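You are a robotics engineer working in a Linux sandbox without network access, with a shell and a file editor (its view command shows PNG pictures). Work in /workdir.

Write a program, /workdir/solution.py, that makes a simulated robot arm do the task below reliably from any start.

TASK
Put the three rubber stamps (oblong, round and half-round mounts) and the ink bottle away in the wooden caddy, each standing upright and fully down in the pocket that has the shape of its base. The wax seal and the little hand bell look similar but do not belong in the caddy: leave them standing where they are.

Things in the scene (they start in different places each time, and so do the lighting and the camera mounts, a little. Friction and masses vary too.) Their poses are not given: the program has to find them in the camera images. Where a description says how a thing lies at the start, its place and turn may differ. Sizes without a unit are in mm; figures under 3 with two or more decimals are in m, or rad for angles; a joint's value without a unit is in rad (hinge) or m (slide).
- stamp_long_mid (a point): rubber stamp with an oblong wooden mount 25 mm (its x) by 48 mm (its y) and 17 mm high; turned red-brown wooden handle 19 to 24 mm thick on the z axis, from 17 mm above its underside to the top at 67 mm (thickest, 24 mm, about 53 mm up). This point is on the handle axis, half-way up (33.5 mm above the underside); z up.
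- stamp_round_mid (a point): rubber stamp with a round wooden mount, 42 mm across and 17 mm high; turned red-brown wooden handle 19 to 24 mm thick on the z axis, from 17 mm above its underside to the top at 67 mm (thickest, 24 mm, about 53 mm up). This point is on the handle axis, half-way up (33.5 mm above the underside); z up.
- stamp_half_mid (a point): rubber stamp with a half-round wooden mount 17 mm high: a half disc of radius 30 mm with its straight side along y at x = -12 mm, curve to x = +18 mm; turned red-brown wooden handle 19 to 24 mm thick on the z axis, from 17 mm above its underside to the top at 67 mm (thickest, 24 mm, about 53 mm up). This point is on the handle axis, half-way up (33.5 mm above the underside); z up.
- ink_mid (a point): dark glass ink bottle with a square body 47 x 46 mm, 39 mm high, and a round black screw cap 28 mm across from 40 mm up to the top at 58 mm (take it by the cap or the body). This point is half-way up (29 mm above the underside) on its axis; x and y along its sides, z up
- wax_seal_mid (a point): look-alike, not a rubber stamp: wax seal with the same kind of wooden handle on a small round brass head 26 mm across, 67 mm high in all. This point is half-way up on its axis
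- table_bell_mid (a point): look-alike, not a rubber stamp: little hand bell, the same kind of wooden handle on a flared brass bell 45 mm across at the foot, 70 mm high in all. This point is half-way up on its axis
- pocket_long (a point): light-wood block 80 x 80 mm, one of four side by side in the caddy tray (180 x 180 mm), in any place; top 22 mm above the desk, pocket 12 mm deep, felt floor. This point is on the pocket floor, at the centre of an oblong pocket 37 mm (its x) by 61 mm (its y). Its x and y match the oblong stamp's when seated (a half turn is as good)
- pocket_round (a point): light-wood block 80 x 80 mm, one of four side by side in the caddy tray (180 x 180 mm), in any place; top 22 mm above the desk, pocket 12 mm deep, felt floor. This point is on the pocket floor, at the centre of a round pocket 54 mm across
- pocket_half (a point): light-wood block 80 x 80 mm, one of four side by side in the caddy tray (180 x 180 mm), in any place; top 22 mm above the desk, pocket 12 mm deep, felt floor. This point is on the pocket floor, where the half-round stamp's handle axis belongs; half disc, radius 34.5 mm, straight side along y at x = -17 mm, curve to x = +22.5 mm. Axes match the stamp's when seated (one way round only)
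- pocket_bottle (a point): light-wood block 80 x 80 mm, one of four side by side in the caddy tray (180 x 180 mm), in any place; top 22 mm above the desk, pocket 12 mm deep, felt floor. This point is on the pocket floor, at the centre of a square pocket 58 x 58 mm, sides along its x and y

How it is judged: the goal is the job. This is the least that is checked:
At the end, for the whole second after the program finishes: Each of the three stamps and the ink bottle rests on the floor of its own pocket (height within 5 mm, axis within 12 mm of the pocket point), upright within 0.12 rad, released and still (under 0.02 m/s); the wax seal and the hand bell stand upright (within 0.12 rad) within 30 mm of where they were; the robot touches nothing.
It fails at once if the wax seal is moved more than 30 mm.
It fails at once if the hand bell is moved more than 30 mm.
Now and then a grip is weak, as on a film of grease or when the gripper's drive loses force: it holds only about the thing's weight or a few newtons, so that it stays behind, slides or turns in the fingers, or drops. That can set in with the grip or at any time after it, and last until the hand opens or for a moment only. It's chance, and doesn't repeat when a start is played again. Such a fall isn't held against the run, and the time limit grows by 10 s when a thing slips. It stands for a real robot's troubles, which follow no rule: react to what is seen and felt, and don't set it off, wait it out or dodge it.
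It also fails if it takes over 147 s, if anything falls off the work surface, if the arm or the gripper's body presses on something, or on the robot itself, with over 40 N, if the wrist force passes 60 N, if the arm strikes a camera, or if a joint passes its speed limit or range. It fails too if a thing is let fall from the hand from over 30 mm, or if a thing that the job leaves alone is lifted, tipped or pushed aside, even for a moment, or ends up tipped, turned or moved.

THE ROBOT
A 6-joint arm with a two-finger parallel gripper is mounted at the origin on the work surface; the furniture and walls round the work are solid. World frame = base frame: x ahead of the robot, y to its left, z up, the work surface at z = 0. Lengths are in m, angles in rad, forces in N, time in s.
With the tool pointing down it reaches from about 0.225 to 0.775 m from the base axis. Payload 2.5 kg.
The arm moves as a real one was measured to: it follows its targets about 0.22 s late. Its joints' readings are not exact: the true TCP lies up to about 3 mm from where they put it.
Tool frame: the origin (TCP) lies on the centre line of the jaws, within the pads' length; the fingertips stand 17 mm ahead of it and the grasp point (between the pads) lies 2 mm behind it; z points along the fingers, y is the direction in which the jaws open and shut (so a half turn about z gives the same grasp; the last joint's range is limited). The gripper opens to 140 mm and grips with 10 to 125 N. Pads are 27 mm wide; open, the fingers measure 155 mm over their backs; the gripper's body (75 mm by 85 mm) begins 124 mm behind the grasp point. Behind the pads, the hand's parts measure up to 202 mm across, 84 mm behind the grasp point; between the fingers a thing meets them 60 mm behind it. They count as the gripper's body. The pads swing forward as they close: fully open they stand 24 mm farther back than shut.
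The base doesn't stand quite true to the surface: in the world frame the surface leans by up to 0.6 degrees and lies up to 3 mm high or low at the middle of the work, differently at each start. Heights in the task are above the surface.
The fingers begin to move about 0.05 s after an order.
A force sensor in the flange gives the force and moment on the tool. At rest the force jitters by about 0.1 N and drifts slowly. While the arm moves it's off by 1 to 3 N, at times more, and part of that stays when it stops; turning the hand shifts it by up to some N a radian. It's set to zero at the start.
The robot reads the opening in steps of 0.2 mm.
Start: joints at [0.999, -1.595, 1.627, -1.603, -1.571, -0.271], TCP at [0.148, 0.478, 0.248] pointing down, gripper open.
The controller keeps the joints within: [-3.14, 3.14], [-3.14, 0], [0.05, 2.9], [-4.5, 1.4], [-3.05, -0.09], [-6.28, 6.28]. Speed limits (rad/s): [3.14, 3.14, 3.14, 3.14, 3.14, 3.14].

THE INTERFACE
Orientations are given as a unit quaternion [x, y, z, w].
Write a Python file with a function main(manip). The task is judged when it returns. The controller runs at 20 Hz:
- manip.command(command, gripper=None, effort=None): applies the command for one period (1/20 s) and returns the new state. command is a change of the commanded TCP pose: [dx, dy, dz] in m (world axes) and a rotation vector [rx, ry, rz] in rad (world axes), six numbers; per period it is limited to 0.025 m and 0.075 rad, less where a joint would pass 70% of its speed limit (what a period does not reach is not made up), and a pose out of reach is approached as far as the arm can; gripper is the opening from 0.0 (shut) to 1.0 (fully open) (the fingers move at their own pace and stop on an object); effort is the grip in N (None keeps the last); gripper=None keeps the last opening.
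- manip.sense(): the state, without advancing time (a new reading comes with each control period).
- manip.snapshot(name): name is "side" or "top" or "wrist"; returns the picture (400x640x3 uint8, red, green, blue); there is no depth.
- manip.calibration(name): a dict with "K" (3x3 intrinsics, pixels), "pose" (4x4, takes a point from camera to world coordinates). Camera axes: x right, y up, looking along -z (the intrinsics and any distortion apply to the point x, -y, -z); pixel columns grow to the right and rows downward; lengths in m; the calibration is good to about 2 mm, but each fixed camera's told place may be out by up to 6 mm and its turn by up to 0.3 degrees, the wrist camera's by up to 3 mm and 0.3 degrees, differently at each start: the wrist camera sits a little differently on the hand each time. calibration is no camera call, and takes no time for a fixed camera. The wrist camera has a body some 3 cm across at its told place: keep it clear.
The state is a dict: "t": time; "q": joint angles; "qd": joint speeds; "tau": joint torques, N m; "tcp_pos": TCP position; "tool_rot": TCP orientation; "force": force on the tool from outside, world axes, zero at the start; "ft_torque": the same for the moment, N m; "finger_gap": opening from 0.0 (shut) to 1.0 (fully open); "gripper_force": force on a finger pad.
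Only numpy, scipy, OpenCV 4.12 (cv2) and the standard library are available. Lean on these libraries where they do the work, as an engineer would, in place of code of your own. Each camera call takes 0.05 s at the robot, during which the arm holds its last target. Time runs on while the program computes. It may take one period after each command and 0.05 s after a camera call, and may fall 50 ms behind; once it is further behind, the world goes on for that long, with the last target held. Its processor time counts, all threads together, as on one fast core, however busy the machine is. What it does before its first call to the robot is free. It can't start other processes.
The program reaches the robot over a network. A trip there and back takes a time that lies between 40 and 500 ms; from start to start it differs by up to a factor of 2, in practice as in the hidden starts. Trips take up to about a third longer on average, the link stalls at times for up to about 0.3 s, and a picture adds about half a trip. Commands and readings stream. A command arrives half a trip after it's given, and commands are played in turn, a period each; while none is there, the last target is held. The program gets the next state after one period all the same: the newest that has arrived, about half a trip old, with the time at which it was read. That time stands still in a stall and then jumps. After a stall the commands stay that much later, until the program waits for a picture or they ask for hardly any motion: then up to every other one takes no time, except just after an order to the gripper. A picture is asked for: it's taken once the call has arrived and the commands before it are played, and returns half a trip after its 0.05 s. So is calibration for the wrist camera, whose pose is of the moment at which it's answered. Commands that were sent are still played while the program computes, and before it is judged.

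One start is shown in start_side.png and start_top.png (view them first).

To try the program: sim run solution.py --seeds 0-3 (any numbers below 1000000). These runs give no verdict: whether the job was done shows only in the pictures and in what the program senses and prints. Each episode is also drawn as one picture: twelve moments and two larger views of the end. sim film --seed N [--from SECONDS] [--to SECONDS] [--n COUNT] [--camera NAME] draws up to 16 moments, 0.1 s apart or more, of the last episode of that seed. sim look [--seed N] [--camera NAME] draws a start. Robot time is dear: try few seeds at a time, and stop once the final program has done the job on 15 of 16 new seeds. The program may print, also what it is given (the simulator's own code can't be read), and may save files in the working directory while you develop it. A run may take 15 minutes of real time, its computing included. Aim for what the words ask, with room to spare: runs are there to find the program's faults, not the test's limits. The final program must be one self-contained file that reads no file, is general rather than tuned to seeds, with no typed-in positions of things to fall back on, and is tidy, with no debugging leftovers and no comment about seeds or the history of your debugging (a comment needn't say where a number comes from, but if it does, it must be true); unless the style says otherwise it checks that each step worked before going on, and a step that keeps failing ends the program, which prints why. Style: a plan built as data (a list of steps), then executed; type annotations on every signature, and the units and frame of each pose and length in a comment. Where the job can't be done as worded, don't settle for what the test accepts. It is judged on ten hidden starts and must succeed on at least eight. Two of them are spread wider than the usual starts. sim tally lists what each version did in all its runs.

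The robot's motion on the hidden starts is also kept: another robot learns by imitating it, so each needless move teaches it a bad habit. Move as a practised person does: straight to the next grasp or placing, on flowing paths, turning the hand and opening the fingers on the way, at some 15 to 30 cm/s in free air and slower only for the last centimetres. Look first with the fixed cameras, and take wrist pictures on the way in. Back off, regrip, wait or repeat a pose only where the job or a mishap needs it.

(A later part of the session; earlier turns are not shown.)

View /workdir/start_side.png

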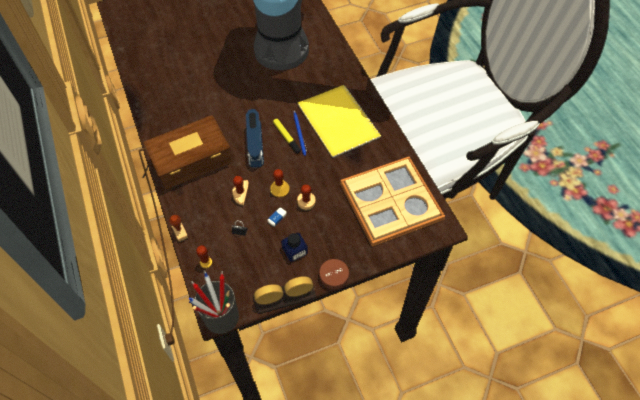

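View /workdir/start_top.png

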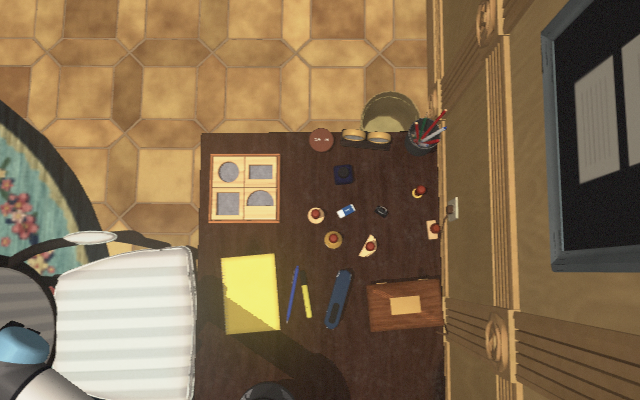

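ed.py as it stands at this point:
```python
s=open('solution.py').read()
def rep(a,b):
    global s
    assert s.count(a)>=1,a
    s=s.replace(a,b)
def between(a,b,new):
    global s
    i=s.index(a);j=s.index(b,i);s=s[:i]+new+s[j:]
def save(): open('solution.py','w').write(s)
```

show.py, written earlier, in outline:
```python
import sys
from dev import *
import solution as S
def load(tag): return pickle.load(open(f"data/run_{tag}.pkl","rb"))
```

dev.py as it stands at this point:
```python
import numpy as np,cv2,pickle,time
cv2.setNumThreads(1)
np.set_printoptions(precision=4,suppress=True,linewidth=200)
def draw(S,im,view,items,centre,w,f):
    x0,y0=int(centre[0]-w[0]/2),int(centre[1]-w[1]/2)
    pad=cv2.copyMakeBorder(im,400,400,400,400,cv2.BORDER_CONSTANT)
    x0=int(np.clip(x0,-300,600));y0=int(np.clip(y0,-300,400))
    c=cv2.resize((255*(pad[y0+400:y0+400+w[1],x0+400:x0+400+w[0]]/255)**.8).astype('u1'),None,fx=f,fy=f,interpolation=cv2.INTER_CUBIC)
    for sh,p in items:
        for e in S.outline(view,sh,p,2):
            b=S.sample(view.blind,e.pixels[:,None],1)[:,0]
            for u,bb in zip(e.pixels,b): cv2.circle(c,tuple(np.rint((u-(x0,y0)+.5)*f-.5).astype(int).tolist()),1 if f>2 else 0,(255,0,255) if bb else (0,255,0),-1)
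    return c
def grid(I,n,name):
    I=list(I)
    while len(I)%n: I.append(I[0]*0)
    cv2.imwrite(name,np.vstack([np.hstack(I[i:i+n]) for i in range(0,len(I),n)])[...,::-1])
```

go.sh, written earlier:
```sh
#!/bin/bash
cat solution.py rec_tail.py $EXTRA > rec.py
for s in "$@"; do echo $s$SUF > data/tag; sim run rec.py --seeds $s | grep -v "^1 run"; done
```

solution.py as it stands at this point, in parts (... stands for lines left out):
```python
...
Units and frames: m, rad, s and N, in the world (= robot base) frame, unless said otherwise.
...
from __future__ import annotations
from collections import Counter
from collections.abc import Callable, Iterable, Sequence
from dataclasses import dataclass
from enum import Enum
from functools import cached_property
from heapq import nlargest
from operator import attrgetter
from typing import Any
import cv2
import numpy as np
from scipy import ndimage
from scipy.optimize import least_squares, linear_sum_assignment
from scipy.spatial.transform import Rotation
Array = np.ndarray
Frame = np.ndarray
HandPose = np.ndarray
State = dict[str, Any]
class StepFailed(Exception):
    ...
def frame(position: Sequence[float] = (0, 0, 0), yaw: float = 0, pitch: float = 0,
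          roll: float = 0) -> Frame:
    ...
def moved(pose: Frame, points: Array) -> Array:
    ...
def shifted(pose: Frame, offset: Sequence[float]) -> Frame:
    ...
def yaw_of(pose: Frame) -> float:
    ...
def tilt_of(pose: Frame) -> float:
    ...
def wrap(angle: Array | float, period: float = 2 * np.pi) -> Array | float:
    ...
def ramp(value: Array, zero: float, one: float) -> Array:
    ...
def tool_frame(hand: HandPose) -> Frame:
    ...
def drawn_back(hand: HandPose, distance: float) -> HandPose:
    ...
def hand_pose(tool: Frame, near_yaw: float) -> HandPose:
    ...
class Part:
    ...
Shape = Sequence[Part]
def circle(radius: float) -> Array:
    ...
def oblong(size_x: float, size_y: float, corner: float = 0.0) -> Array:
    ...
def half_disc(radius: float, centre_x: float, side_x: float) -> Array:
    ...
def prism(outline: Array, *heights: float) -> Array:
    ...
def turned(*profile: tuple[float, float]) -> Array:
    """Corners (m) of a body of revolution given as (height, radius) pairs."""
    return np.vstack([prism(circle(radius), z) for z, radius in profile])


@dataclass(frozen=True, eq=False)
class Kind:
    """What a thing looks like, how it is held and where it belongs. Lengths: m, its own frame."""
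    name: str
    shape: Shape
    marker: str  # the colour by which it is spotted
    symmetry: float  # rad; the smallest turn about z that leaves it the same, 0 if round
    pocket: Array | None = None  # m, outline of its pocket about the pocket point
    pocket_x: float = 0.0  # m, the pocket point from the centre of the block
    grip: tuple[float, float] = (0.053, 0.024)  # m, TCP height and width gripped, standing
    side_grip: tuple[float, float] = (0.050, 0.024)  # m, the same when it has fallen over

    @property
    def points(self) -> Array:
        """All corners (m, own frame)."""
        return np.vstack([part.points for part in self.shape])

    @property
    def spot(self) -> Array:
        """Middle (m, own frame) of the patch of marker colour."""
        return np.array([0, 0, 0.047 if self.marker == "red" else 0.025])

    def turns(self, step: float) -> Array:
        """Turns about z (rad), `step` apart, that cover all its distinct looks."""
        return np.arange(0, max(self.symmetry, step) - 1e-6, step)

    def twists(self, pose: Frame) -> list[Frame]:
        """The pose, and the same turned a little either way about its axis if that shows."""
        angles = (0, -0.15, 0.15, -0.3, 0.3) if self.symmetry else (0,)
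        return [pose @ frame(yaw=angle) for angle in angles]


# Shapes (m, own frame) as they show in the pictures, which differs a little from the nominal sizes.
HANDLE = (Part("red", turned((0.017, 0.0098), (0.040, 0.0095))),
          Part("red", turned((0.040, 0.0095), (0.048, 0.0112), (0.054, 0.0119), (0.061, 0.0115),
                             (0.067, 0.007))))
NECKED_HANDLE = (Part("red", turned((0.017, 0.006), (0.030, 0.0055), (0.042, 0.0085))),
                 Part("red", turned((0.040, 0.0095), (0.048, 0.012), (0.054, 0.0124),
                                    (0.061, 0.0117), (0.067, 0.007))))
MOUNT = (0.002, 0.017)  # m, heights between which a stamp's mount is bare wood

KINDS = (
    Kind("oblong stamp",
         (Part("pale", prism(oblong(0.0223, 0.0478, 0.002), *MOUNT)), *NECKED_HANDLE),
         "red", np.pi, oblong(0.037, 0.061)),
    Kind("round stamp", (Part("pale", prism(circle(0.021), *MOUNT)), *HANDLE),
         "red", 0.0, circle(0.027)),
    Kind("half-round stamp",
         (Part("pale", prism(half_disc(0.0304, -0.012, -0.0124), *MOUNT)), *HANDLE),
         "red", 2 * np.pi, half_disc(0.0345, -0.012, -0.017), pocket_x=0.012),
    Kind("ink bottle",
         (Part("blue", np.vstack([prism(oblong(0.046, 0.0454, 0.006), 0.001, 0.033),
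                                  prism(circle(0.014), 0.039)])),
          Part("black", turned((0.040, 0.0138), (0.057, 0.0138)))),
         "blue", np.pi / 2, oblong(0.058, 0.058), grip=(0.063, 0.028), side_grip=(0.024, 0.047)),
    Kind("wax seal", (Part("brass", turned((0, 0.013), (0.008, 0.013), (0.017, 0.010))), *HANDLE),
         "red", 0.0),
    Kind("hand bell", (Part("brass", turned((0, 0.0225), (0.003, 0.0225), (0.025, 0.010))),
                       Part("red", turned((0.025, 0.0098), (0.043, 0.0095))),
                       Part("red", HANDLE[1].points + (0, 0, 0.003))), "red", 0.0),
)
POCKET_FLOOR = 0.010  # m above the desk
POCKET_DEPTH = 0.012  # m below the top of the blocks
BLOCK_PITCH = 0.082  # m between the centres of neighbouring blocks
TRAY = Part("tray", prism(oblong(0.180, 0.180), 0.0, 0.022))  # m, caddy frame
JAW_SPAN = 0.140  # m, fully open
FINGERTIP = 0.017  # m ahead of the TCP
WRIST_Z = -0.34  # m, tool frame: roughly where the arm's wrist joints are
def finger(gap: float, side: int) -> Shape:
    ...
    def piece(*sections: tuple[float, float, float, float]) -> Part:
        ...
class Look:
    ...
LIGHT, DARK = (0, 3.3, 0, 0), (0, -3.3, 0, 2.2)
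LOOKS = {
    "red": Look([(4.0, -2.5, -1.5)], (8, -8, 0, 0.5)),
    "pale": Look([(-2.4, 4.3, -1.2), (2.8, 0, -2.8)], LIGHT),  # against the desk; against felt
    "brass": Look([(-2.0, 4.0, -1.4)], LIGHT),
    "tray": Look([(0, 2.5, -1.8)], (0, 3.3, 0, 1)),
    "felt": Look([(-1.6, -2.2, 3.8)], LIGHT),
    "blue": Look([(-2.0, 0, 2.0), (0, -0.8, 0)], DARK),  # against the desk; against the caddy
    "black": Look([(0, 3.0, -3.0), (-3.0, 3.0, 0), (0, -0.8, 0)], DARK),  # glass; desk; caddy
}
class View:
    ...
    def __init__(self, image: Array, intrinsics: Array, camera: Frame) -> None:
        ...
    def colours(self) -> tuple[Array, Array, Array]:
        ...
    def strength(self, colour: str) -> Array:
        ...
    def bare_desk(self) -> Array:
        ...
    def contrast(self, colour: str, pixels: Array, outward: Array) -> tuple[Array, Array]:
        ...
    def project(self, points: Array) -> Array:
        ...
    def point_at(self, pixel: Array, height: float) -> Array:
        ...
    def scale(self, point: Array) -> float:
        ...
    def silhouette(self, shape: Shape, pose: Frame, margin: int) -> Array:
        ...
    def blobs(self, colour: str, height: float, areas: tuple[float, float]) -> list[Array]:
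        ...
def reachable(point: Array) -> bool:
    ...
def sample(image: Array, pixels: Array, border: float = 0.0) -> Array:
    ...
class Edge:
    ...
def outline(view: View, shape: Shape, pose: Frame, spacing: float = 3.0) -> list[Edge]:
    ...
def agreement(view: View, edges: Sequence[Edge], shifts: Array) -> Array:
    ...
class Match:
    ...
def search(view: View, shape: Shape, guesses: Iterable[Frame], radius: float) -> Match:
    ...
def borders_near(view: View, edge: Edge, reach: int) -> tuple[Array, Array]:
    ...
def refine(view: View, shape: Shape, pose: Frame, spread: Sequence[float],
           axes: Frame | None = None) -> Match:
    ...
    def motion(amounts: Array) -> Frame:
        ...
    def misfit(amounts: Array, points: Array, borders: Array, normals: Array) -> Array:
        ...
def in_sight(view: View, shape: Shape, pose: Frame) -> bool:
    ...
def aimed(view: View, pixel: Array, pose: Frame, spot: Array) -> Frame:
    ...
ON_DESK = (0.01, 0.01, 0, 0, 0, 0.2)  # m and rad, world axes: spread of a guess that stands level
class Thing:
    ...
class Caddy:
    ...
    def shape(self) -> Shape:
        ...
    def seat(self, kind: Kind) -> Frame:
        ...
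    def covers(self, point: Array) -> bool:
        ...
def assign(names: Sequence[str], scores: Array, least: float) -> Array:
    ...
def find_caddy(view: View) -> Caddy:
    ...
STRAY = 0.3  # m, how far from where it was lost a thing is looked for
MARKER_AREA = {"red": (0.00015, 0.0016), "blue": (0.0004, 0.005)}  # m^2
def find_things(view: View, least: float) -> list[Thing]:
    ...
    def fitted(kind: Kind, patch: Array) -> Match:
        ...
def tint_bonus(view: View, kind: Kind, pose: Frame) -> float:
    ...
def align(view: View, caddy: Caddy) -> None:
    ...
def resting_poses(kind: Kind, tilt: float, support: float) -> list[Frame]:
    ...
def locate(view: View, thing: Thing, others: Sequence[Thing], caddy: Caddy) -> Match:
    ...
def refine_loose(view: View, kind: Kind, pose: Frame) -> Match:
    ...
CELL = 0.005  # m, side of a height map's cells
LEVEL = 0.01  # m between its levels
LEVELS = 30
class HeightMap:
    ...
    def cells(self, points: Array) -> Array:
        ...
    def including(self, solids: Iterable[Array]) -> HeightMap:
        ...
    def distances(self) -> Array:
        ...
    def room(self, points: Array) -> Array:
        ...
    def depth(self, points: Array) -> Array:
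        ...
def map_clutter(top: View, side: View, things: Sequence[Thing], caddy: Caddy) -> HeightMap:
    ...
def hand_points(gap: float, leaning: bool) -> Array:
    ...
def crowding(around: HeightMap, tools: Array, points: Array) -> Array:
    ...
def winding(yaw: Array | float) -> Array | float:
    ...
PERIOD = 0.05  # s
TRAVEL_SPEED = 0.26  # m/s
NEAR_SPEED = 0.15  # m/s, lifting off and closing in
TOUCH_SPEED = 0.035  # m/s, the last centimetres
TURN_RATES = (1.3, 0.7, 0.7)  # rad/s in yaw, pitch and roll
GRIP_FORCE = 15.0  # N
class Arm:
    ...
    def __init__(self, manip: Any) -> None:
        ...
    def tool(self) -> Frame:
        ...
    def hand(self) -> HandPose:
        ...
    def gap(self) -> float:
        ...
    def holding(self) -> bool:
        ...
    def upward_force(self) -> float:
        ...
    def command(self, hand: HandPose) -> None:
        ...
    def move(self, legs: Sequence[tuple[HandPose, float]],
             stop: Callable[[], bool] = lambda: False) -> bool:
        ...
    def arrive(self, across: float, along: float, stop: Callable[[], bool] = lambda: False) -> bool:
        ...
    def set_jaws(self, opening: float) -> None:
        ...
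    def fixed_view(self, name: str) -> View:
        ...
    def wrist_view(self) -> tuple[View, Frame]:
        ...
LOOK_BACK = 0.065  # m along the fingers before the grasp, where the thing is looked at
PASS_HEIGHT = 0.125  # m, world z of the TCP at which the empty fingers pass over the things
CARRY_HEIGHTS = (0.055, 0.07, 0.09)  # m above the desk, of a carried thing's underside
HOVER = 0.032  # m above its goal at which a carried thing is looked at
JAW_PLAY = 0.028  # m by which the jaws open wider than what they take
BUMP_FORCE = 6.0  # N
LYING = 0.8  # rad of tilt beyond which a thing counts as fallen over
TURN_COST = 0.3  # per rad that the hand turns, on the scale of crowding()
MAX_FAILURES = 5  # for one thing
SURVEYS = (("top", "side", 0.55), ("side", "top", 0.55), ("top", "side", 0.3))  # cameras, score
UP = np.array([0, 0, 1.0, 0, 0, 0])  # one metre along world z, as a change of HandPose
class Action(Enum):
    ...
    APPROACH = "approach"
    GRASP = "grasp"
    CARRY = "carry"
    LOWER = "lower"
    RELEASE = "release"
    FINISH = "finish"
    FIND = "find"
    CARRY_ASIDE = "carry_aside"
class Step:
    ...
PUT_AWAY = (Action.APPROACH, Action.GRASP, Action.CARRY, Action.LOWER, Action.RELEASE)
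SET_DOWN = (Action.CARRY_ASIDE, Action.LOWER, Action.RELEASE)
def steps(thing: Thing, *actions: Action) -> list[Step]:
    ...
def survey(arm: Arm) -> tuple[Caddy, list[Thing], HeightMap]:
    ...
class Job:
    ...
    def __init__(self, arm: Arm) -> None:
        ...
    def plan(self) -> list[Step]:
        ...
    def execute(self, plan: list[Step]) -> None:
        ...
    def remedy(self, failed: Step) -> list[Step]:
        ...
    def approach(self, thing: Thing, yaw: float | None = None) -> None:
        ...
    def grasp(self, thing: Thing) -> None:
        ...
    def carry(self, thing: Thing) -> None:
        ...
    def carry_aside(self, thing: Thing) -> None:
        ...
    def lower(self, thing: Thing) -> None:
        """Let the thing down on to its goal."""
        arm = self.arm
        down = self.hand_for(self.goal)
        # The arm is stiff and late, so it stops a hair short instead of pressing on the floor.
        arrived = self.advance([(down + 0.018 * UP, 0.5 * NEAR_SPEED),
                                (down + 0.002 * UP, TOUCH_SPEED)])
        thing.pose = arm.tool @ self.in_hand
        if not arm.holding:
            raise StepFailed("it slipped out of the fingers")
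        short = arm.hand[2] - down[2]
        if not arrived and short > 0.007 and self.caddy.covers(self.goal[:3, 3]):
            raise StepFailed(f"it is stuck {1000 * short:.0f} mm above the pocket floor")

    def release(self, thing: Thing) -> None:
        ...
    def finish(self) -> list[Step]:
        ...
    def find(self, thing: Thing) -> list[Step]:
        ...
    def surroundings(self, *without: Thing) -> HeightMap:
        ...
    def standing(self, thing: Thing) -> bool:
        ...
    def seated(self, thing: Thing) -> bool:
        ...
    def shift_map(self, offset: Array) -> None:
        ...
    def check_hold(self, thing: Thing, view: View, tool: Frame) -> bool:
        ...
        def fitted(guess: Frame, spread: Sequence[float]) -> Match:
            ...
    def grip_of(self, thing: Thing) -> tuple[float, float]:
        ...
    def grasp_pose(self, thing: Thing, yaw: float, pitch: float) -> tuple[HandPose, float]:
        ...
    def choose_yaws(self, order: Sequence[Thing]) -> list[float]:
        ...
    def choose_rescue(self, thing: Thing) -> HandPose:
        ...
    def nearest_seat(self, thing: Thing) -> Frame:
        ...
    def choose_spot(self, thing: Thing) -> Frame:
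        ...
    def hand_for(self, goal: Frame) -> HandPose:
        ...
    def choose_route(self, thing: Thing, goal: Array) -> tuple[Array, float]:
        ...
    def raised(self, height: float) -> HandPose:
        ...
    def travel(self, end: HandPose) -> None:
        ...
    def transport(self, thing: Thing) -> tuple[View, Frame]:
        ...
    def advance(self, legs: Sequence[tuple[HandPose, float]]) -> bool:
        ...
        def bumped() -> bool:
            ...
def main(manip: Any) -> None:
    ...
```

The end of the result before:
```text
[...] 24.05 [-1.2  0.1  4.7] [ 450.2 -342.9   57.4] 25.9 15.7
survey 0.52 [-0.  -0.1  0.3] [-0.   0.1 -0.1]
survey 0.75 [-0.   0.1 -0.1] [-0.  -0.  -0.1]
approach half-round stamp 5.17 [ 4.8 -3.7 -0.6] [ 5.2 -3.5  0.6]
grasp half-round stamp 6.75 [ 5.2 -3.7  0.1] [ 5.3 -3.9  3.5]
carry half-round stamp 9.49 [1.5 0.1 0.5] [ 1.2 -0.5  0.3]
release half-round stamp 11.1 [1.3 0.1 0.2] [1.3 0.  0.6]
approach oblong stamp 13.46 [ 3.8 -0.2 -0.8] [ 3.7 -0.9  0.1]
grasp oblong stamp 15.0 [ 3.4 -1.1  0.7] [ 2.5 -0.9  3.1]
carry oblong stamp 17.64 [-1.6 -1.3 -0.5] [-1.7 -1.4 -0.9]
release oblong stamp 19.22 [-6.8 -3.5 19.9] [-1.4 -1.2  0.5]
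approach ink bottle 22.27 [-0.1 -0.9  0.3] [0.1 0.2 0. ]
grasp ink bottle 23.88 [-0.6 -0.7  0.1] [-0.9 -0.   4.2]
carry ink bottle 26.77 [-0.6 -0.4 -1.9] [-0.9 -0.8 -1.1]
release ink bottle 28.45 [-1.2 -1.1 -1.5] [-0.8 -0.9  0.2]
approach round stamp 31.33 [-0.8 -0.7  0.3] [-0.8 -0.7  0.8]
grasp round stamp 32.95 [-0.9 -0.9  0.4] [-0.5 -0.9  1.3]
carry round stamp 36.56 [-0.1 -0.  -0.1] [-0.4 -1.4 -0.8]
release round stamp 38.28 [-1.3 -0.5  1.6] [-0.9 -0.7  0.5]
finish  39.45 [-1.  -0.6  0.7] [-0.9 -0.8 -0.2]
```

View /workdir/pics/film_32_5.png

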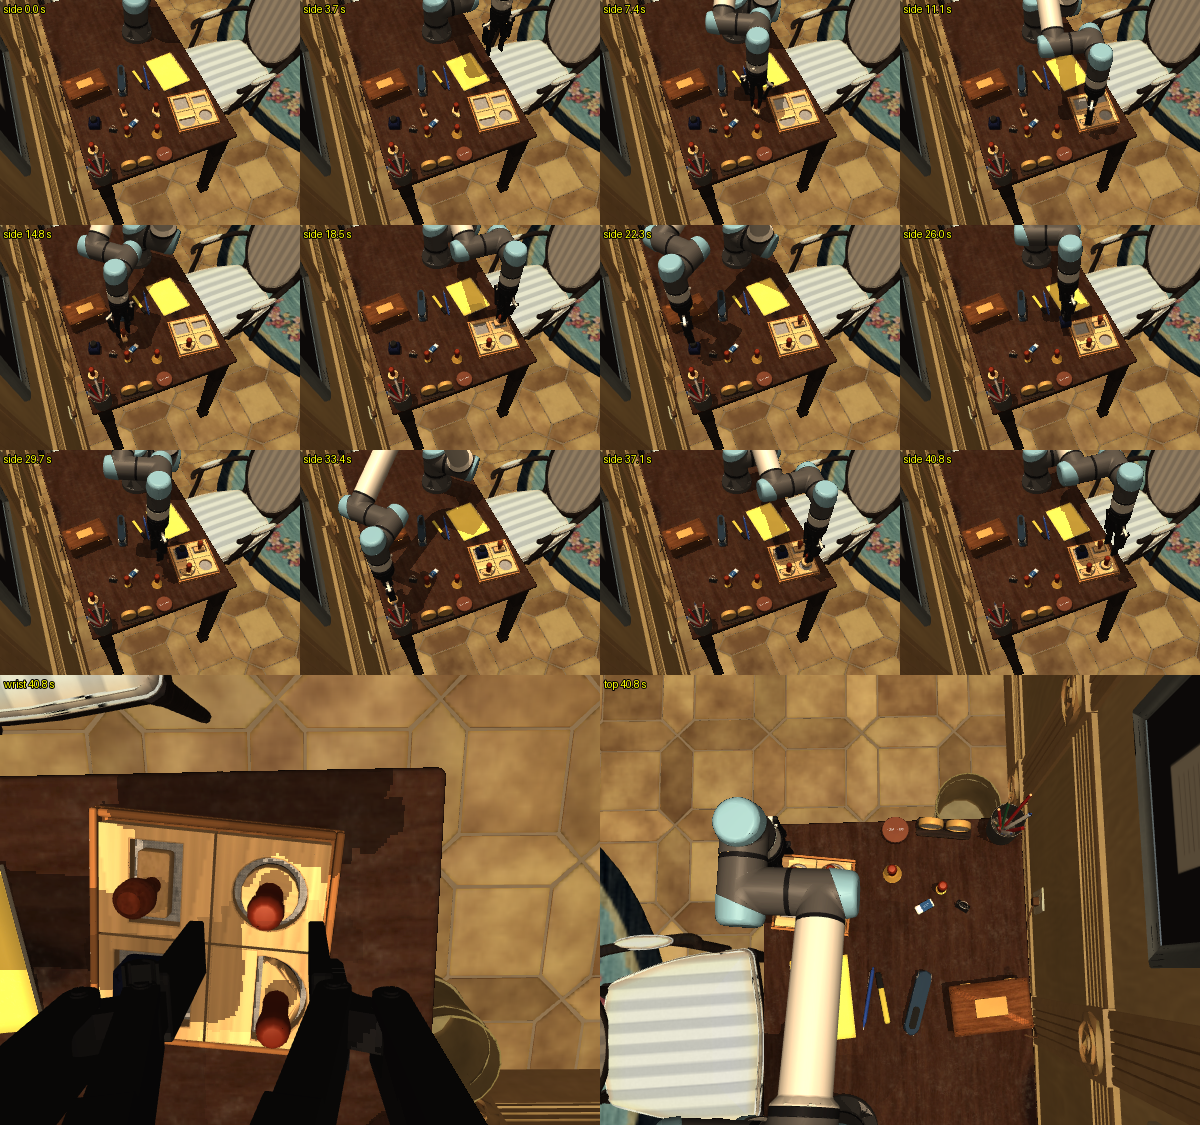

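```bash
cd /workdir && cat > rel.py <<'E'
import pickle,sys,numpy as np
np.set_printoptions(precision=1,suppress=True)
R={}
for tag in sys.argv[1:]:
    L=pickle.load(open(f'data/run_{tag}.pkl','rb'))
    for i,e in enumerate(L['ev']):
        if e['step'].startswith('release') :
            lo=L['ev'][i-1]; gr=L['ev'][i-3]; ap=L['ev'][i-4]
            F=[s['force'][2] for c,g,s in L['cmd'] if lo['t0']<=s['t']<=e['t1']]
            R.setdefault(e['step'],[]).append(f"{tag}: off {1000*(e['pose']-e['goal'])[2,3]:.1f} dF {max(F)-F[0]:.1f} appr->grasp dz {1000*(gr['pose']-ap['pose'])[2,3]:.1f} inhand {1000*lo['in_hand'][2,3]:.1f} desk-vs-caddy {1000*(gr['pose'][2,3]-e['goal'][2,3])+10:.1f}")
for k,v in R.items(): print(k); print('   '+'\n   '.join(v))
E
python3 rel.py 1 2 3 5 16 3m 4m
```

View /workdir/pics/fit_5.png

```text
release oblong stamp
   1: off 1.9 dF 7.4 appr->grasp dz 1.3 inhand 51.8 desk-vs-caddy 4.3
   2: off 1.9 dF 8.3 appr->grasp dz -0.0 inhand 53.6 desk-vs-caddy 2.0
   3: off 0.1 dF 4.4 appr->grasp dz 0.5 inhand 52.8 desk-vs-caddy 1.3
   5: off 3.5 dF 20.7 appr->grasp dz 0.5 inhand 52.7 desk-vs-caddy 1.5
   16: off 2.4 dF 1.5 appr->grasp dz 1.4 inhand 51.9 desk-vs-caddy 2.8
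release round stamp
   1: off -0.3 dF 1.3 appr->grasp dz 1.0 inhand 51.5 desk-vs-caddy 1.2
   2: off -0.2 dF 0.7 appr->grasp dz 0.4 inhand 52.9 desk-vs-caddy 1.3
   3: off -1.0 dF 2.9 appr->grasp dz 0.6 inhand 52.7 desk-vs-caddy 0.3
   5: off 0.7 dF 2.6 appr->grasp dz 0.3 inhand 52.7 desk-vs-caddy 0.3
   16: off 0.0 dF 0.6 appr->grasp dz 0.9 inhand 52.0 desk-vs-caddy 1.8
   3m: off -1.0 dF 0.7 appr->grasp dz 0.6 inhand 52.9 desk-vs-caddy 1.1
   4m: off 5.4 dF 15.1 appr->grasp dz 0.3 inhand 33.3 desk-vs-caddy 41.9
   4m: off 0.0 dF 0.2 appr->grasp dz -0.1 inhand 53.0 desk-vs-caddy 2.6
release half-round stamp
   1: off 0.4 dF 8.8 appr->grasp dz 1.3 inhand 52.0 desk-vs-caddy 5.2
   2: off 0.9 dF 3.4 appr->grasp dz 0.8 inhand 52.2 desk-vs-caddy 1.9
   3: off -0.6 dF 1.6 appr->grasp dz 0.5 inhand 52.9 desk-vs-caddy 2.5
   5: off 0.3 dF 0.2 appr->grasp dz -0.8 inhand 54.3 desk-vs-caddy -0.1
   16: off 0.7 dF 0.7 appr->grasp dz 0.8 inhand 52.3 desk-vs-caddy 2.8
   4m: off 4.2 dF 6.8 appr->grasp dz -0.0 inhand 34.9 desk-vs-caddy 21.9
   4m: off -0.2 dF 0.7 appr->grasp dz 0.0 inhand 53.6 desk-vs-caddy 2.0
release ink bottle
   1: off 4.4 dF 24.2 appr->grasp dz -31.5 inhand 62.6 desk-vs-caddy 20.5
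   2: off -1.1 dF 1.7 appr->grasp dz 0.3 inhand 63.2 desk-vs-caddy -1.6
   3: off -3.9 dF 2.1 appr->grasp dz -1.1 inhand 65.1 desk-vs-caddy -3.0
   5: off 0.0 dF 0.6 appr->grasp dz 0.5 inhand 63.0 desk-vs-caddy -1.9
   16: off 0.2 dF 1.8 appr->grasp dz 0.8 inhand 62.5 desk-vs-caddy 2.5
   3m: off -0.7 dF 1.2 appr->grasp dz 0.1 inhand 63.8 desk-vs-caddy -0.4
```

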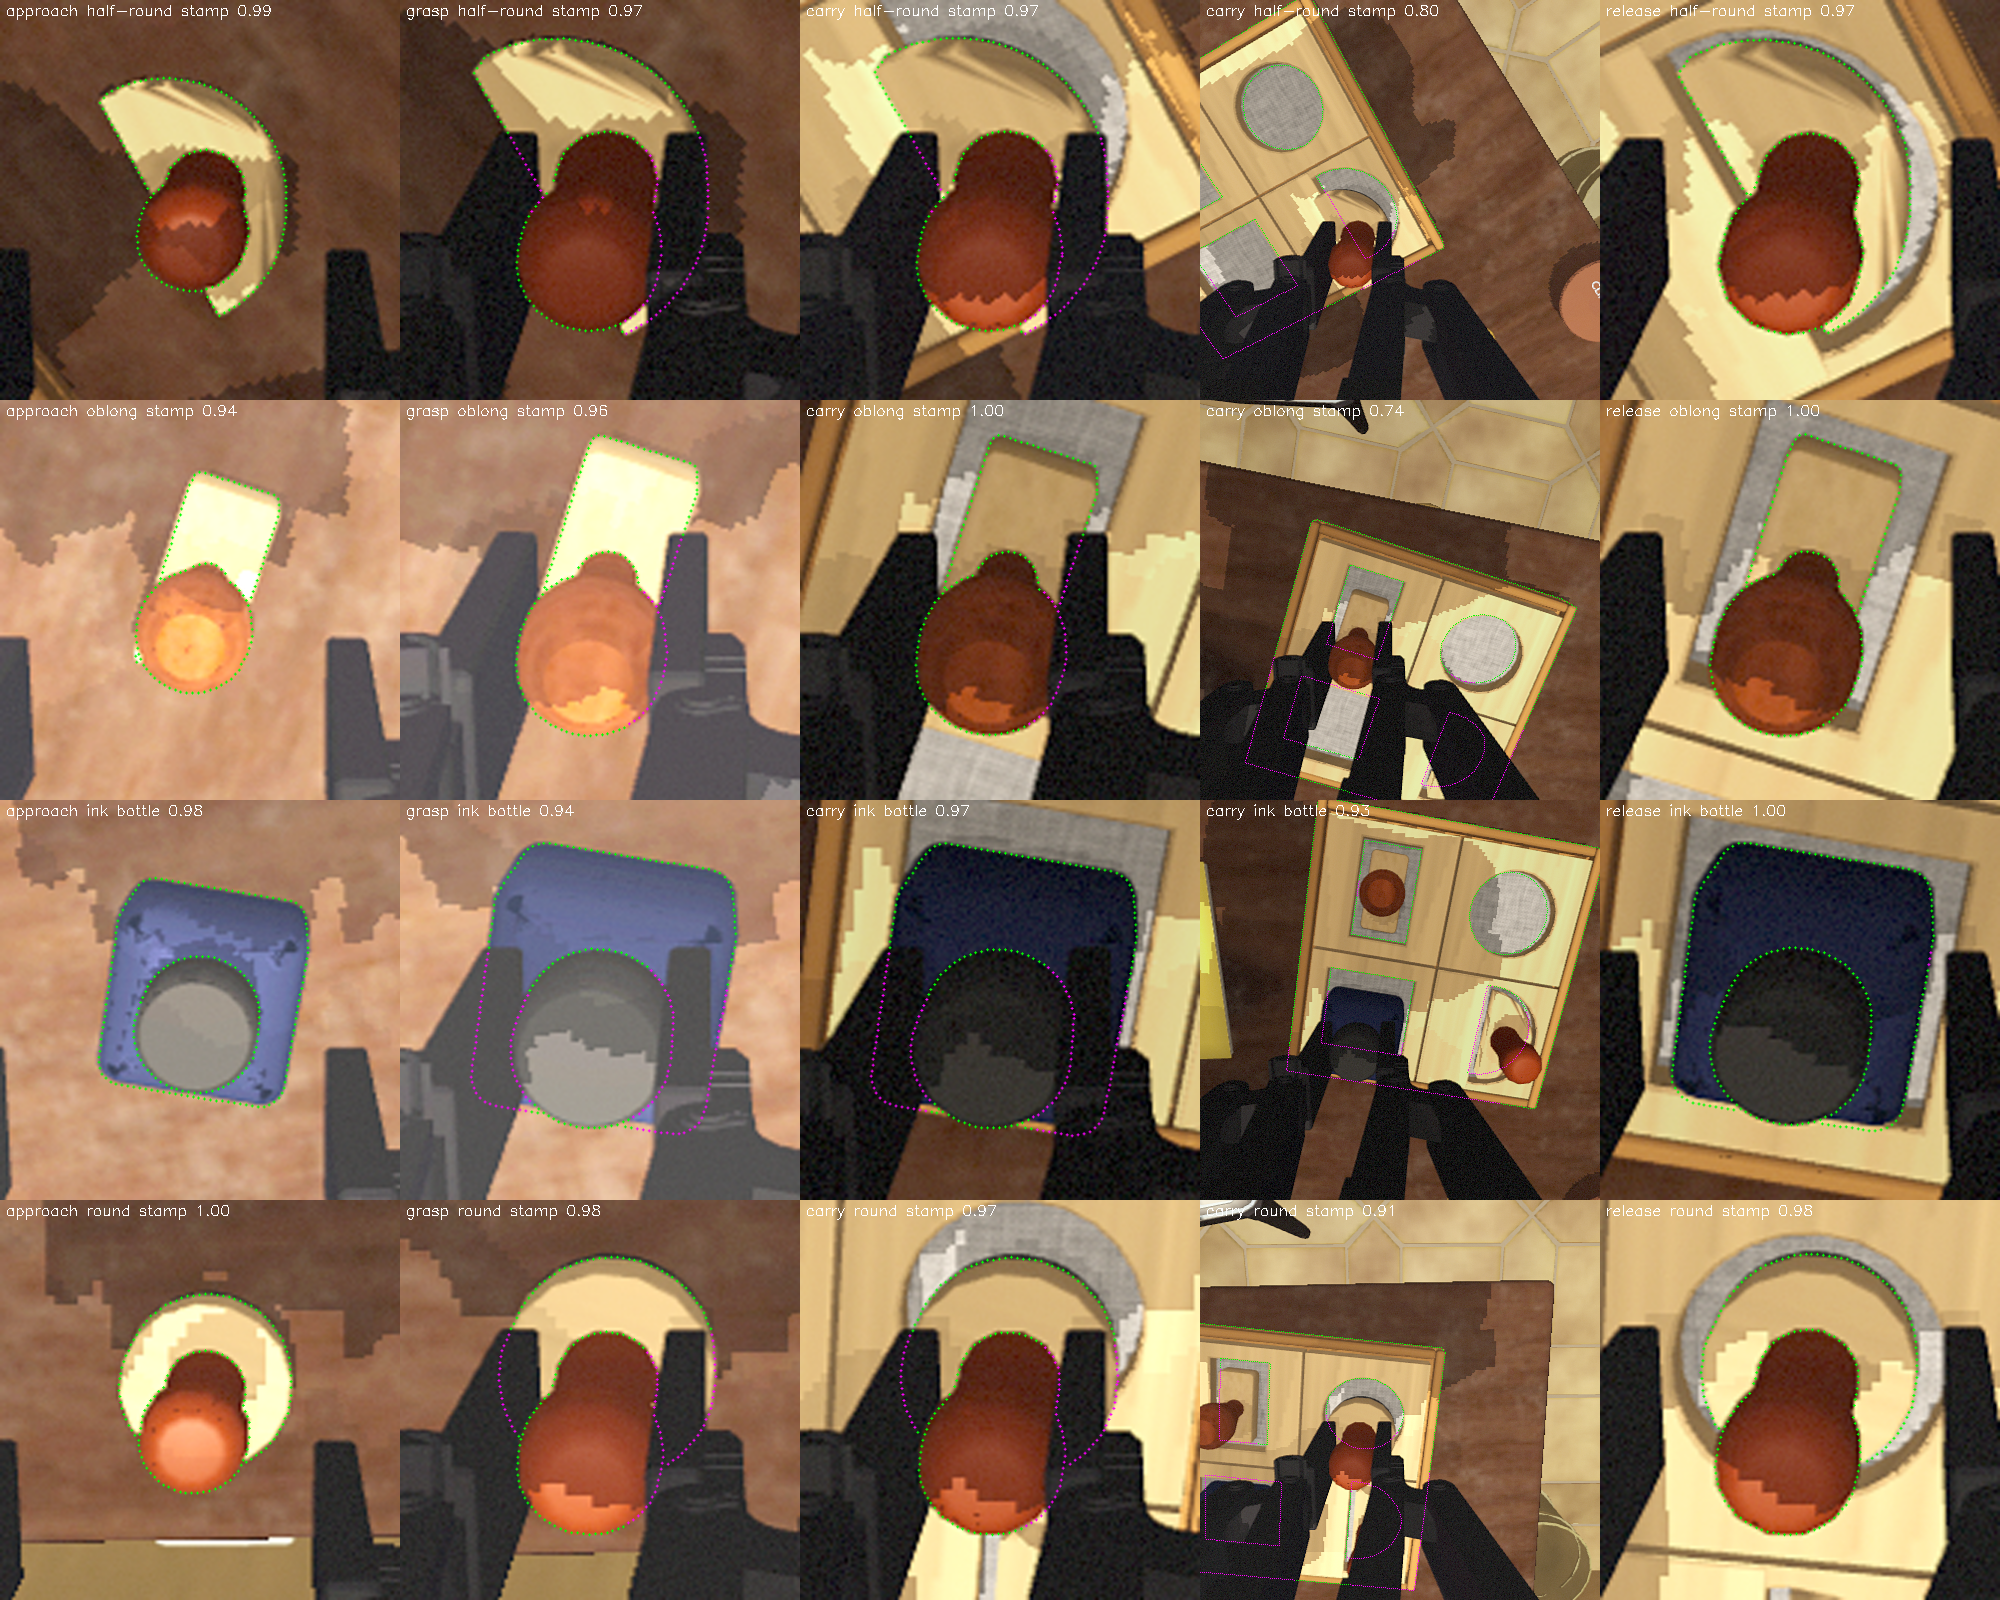

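```bash
cd /workdir && cat > e3.py <<'E'
from ed import *
rep("oblong(0.0223, 0.0478, 0.002)","oblong(0.0225, 0.0482, 0.002)")
rep("(0.040, 0.0095), (0.048, 0.012), (0.054, 0.0124),\n                                    (0.061, 0.0117)","(0.040, 0.0096), (0.048, 0.0121), (0.054, 0.01255),\n                                    (0.061, 0.0118)")
rep("(down + 0.002 * UP, TOUCH_SPEED)","(down + 0.0025 * UP, TOUCH_SPEED)")
save()
E
python3 e3.py; cat > t3.py <<'E'
from show import *
K=S.KINDS[0]
for tag in '1 2 3 5 16'.split():
    L=load(tag)
    for f in L['fits']:
        if f['step']=='release oblong stamp':
            p,v=view(L,f); m=S.refine_loose(v,K,f['guess'])
            e=[e for e in L['ev'] if e['step']==f['step']][0]
            print(tag,1000*(f['pose']-e['goal'])[:3,3],1000*(m.pose-e['goal'])[:3,3],round(f['score'],2),round(m.score,2))
        if f['step']=='grasp oblong stamp':
            p,v=view(L,f); m=S.refine(v,K.shape,f['guess'],(0.005,0.005,0.003,.02,.02,.1))
            print(tag,'  grasp',1000*(m.pose-f['pose'])[:3,3],round(f['score'],2),round(m.score,2))
E
python3 t3.py
```

```text
1   grasp [-0.2 -0.3 -0.9] 1.0 1.0
1 [-0.  -0.3  1.9] [-0.4 -0.5  0.8] 0.91 0.93
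2   grasp [-0.3  0.1 -0.8] 0.99 0.98
2 [-0.2  0.6  1.9] [-0.7  0.7  0.8] 0.92 0.95
3   grasp [-0.2 -0.3 -0.7] 0.99 0.99
3 [-0.5  0.2  0.1] [-1.   0.3 -1.3] 0.92 0.95
5   grasp [-0.3  0.  -0.7] 0.96 0.94
5 [-0.3 -0.4  3.5] [-0.3 -0.9  2.2] 1.0 1.0
16   grasp [-0.3  0.1 -0.7] 0.96 0.98
16 [-0.4 -0.4  2.4] [-0.7  0.   0.9] 0.85 0.84
```

```bash
cd /workdir && cat mishap.py; python3 - <<'E'
from dev import *
import solution as S
for k in (11,12,14,17):
    d=pickle.load(open(f"data/p_{k}.pkl","rb"))
    v=S.View(d['top'],d['top_cal']['K'],d['top_cal']['pose'])
    c=S.find_caddy(v);T=S.find_things(v,.55)
    T.sort(key=lambda t:np.linalg.norm(t.pose[:3,3]-c.pose[:3,3]))
    print(k,c.pose[:2,3].round(2),[(t.kind.name,t.pose[:2,3].round(2).tolist()) for t in T])
E
```

```text

# ---- staged mishaps (development only)
_modes=open('data/modes').read().split(); _done=set(); _carry=Job.carry
def carry(self,thing):
    if thing in _done: return _carry(self,thing)
    mode=_modes[len(_done)]; _done.add(thing); arm=self.arm; CUR[0]='stage x'
    if mode=='-': return _carry(self,thing)
    if mode[0]=='L':
        spot=self.choose_spot(thing); room=self.clutter.room(self.others(thing),self.caddy)
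        G=np.stack(np.meshgrid(np.arange(.55,.59,.01),np.arange(-.27,-.08,.01),[0.]),-1).reshape(-1,3); p=G[room(G).argmax()]
        self.goal=frame((*p[:2],self.caddy.pose[2,3]+.02),yaw_of(thing.pose)); self.transport(thing)
        h=arm.target.copy(); h[3]=float(mode[1:]); arm.move([(h,.1)]); h=h.copy(); h[4]=-1.05
        h[2]-=moved(tool_frame(h)@self.in_hand,thing.kind.points)[:,2].min()-self.caddy.pose[2,3]-.004
        h2=h.copy(); h2[2]=arm.target[2]; arm.move([(h2,.1),(h,.06)])
    else:
        dx,dy,dyaw=map(float,mode[1:].split(','))
        self.goal=shifted(self.nearest_seat(thing)@frame(yaw=dyaw),(dx,dy,.012)); self.transport(thing)
        arm.move([(self.hand_for(self.goal)+.005*UP,.05)])
    arm.arrive(.002,.002); thing.pose=arm.tool@self.in_hand; arm.set_jaws(.07); arm.set_jaws(.07)
    arm.move([(self.raised(.13),.1)]); h=arm.target.copy(); h[4:]=0; arm.move([(h,.1)])
    raise StepFailed("STAGED "+mode)
Job.carry=carry
11 [0.56 0.03] [('ink bottle', [0.58, -0.17]), ('hand bell', [0.41, -0.12]), ('round stamp', [0.43, -0.26]), ('oblong stamp', [0.38, -0.33]), ('half-round stamp', [0.57, -0.37]), ('wax seal', [0.49, -0.38])]
12 [0.55 0.07] [('ink bottle', [0.57, -0.08]), ('wax seal', [0.46, -0.09]), ('hand bell', [0.56, -0.19]), ('round stamp', [0.43, -0.2]), ('oblong stamp', [0.59, -0.32]), ('half-round stamp', [0.48, -0.37])]
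14 [0.52 0.07] [('round stamp', [0.42, -0.09]), ('wax seal', [0.57, -0.12]), ('oblong stamp', [0.42, -0.2]), ('half-round stamp', [0.6, -0.23]), ('hand bell', [0.57, -0.31]), ('ink bottle', [0.48, -0.32])]
17 [0.55 0.07] [('half-round stamp', [0.49, -0.08]), ('ink bottle', [0.59, -0.14]), ('hand bell', [0.4, -0.21]), ('round stamp', [0.56, -0.26]), ('wax seal', [0.53, -0.32]), ('oblong stamp', [0.46, -0.37])]
```

```bash
cd /workdir && sed -i 's/spot=self.choose_spot(thing); room=self.clutter.room(self.others(thing),self.caddy)/room=self.surroundings(thing).room/' mishap.py && echo "- - L0.4 -" > data/modes && EXTRA=mishap.py SUF=m ./go.sh 11 && python3 show.py 11m
```

```text
seed 11: ran (62.23 s, 1.82 s of it while the program computed)
  peaks (forces smoothed over 0.04 s; joint_speed as a share of its limit): {'wrist_N': 26.57, 'joint_speed': 0.52}
  printed:
    10.6 s: ink bottle is in its pocket
    18.4 s: round stamp is in its pocket
    31.6 s: carry oblong stamp: STAGED L0.4
    50.4 s: oblong stamp is in its pocket
    59.7 s: half-round stamp is in its pocket
    Done: the three stamps and the ink bottle are in their pockets.
seed 11 drawn, picture: /workdir/pics/film_34_11.png
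== 11m
  0.5-  5.5 approach ink bot [ 575.9 -166.8  128.4] [70. -0.  0.] gap 56.0 F 0 fz 0.6 | obj [ 586.9 -169.7   -5.3] yaw 30 tilt 0.0 sc 1.00
  5.5-  7.1 grasp ink bottle [ 587.1 -169.8   58.1] [70.  0. -0.] gap 25.6 F 17 fz 4.4 | obj [ 588.1 -170.9   -6.1] yaw 30 tilt 0.3 inhand [-0.8  1.3 64.3] 39.7 sc 0.96
  7.1-  9.1 carry ink bottle [518.9   3.2 101.2] [26.3  0.   0. ] gap 25.6 F 16 fz -1.6 | obj [518.6   0.9  36.8] yaw -13 tilt 0.6 inhand [-1.2  1.4 64.7] 39.7 sc 0.99 0.89
  9.1- 10.2 lower ink bottle [517.    5.2  73.4] [26.6  0.   0. ] gap 25.6 F 16 fz -1.2 | obj [516.5   3.4   8.6] yaw -13 tilt 0.6 off [-0.2  0.   6.5] sc 
 10.2- 10.6 release ink bott [517.1   5.2  69.5] [26.6  0.   0. ] gap 53.6 F 0 fz 0.4 | obj [516.4   3.3   1.6] yaw -13 tilt 0.1 off [-0.3 -0.1 -0.5] sc 0.99
 10.6- 12.8 approach round s [ 444.5 -259.4  113.4] [10.  0.  0.] gap 51.9 F 0 fz 0.5 | obj [ 439.8 -259.6   -5.9] yaw -0 tilt 0.0 sc 0.99
 12.8- 14.3 grasp round stam [ 440.  -259.7   47.3] [10. -0. -0.] gap 22.0 F 15 fz 4.1 | obj [ 439.7 -259.7   -5.6] yaw -0 tilt 1.1 inhand [-0.3  0.  53. ] 10.1 sc 0.99
 14.3- 16.9 carry round stam [596.2 -15.5  88.7] [10.  0.  0.] gap 22.0 F 15 fz -0.0 | obj [595.4 -16.1  37.5] yaw 0 tilt 1.1 inhand [-0.1 -0.  53.1] 9.7 sc 0.99 0.83
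 16.9- 18.0 lower round stam [595.2 -14.8  62.2] [10.  0.  0.] gap 22.0 F 15 fz -0.4 | obj [595.  -14.8   9.1] yaw 0 tilt 1.1 off [-0.   0.   6.8] sc 
 18.0- 18.4 release round st [595.2 -14.8  57.9] [10. -0. -0.] gap 50.1 F 0 fz 0.3 | obj [594.6 -14.4   1.9] yaw -1 tilt 1.1 off [-0.4  0.3 -0.3] sc 1.00
 18.4- 21.1 approach oblong  [ 394.1 -328.9  113.6] [10.  0.  0.] gap 51.9 F 0 fz 0.6 | obj [ 388.8 -329.    -5.2] yaw 62 tilt 0.0 sc 1.00
 21.1- 22.6 grasp oblong sta [ 388.8 -329.1   47.9] [10. -0. -0.] gap 22.8 F 15 fz 4.0 | obj [ 388.7 -329.    -4.7] yaw 63 tilt 1.4 inhand [-0.1 -0.1 52.8] -53.3 sc 1.00
 31.6- 32.0 find oblong stam [ 540.3 -276.8  129.6] [22.9 -0.6  0. ] gap 51.9 F 0 fz -0.0 | obj [ 612.1 -269.4    1.8] yaw -133 tilt 88.4 sc 0.38 0.38 0.36 0.36 0.33 0.38 0.30 0.34 0.49 0.48 0.47 0.47 
 32.0- 34.1 approach oblong  [ 544.6 -313.6   79.5] [ 33.2 -28.1   0. ] gap 51.9 F 0 fz -1.8 | obj [ 615.8 -267.7    0.7] yaw -17 tilt 92.5 sc 0.97
 34.1- 35.7 grasp oblong sta [ 574.3 -295.5   20.3] [ 33.3 -28.2  -0.2] gap 22.9 F 15 fz 5.5 | obj [ 615.3 -267.8    2.5] yaw -23 tilt 93.4 inhand [35.3 -0.4 39.1] 168.3 sc 0.99
 35.7- 40.0 carry_aside oblo [ 424.3 -257.    74.6] [60.7 65.1  0.1] gap 22.8 F 15 fz -0.9 | obj [ 414.3 -274.3   29. ] yaw -114 tilt 0.9 inhand [35.7 -0.3 38.6] 168.3 sc 0.85
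 40.0- 41.0 lower oblong sta [ 424.6 -258.    48.5] [59.  65.5 -0. ] gap 22.8 F 15 fz 22.4 | obj [ 413.9 -275.3    0. ] yaw -116 tilt 0.8 off [ 0.1 -0.5  8. ] sc 
 41.0- 41.4 release oblong s [ 424.5 -257.6   48.8] [58.9 65.4 -0. ] gap 50.8 F 0 fz -0.8 | obj [ 413.2 -275.3    0.5] yaw -116 tilt 1.7 off [-0.6 -0.5  8.6] sc 0.96
 41.4- 44.2 approach oblong  [ 413.2 -274.9  120.2] [50.1  0.5  0. ] gap 51.9 F 0 fz 0.6 | obj [ 415.5 -271.6   -2.7] yaw -121 tilt 0.0 sc 1.00
 44.2- 45.8 grasp oblong sta [ 415.5 -271.6   51.5] [50.  0. -0.] gap 22.8 F 15 fz 2.5 | obj [ 415.1 -272.9   -4.2] yaw -120 tilt 0.9 inhand [-1.2  0.5 55.8] 170.1 sc 1.00
 45.8- 48.8 carry oblong sta [534.6  83.1  93.3] [-22.7   0.   -0. ] gap 22.8 F 15 fz 0.0 | obj [533.   82.9  39.8] yaw 167 tilt 0.9 inhand [-1.4  0.4 56.1] 170.2 sc 0.95 0.91
 48.8- 50.0 lower oblong sta [535.1  85.7  63.3] [-22.9   0.   -0. ] gap 22.8 F 15 fz -0.2 | obj [533.6  85.8   7.2] yaw 167 tilt 0.9 off [-0.1  0.   6.4] sc 
 50.0- 50.4 release oblong s [535.2  85.7  60.5] [-22.9   0.    0. ] gap 50.8 F 0 fz 0.6 | obj [533.8  86.5   2.5] yaw 167 tilt 0.4 off [0.  0.6 1.7] sc 1.00
 50.4- 53.4 approach half-ro [ 583.6 -371.9  113.5] [99.8 -0.   0. ] gap 51.9 F 0 fz 0.8 | obj [ 585.3 -373.5   -5.4] yaw 9 tilt 0.0 sc 0.98
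 53.4- 55.0 grasp half-round [ 585.4 -373.6   47.9] [100.   0.  -0.] gap 22.3 F 15 fz 3.5 | obj [ 585.7 -373.8   -5. ] yaw 10 tilt 0.8 inhand [-0.2  0.3 53. ] 90.2 sc 1.00
 55.0- 58.3 carry half-round [624.9  64.5  88.6] [77.1  0.   0. ] gap 22.3 F 15 fz -0.2 | obj [624.9  63.7  37.6] yaw -14 tilt 0.8 inhand [-0.5  0.2 53.2] 90.9 sc 0.86 0.70
 58.3- 59.3 lower half-round [629.6  61.8  62.7] [77.8 -0.   0. ] gap 22.3 F 15 fz 0.0 | obj [629.7  61.2   9.5] yaw -13 tilt 0.7 off [-0.1  0.1  7.2] sc 
 59.3- 59.7 release half-rou [629.8  61.7  58.2] [77.8 -0.   0. ] gap 50.4 F 0 fz 0.7 | obj [629.3  61.2   1.3] yaw -12 tilt 1.9 off [-0.5 -0.  -1. ] sc 0.99
 59.7- 60.8 finish           [629.9  61.7 152.9] [77.8 -0.  -0. ] gap 50.4 F 0 fz 0.4 sc
```

View /workdir/pics/film_34_11.png

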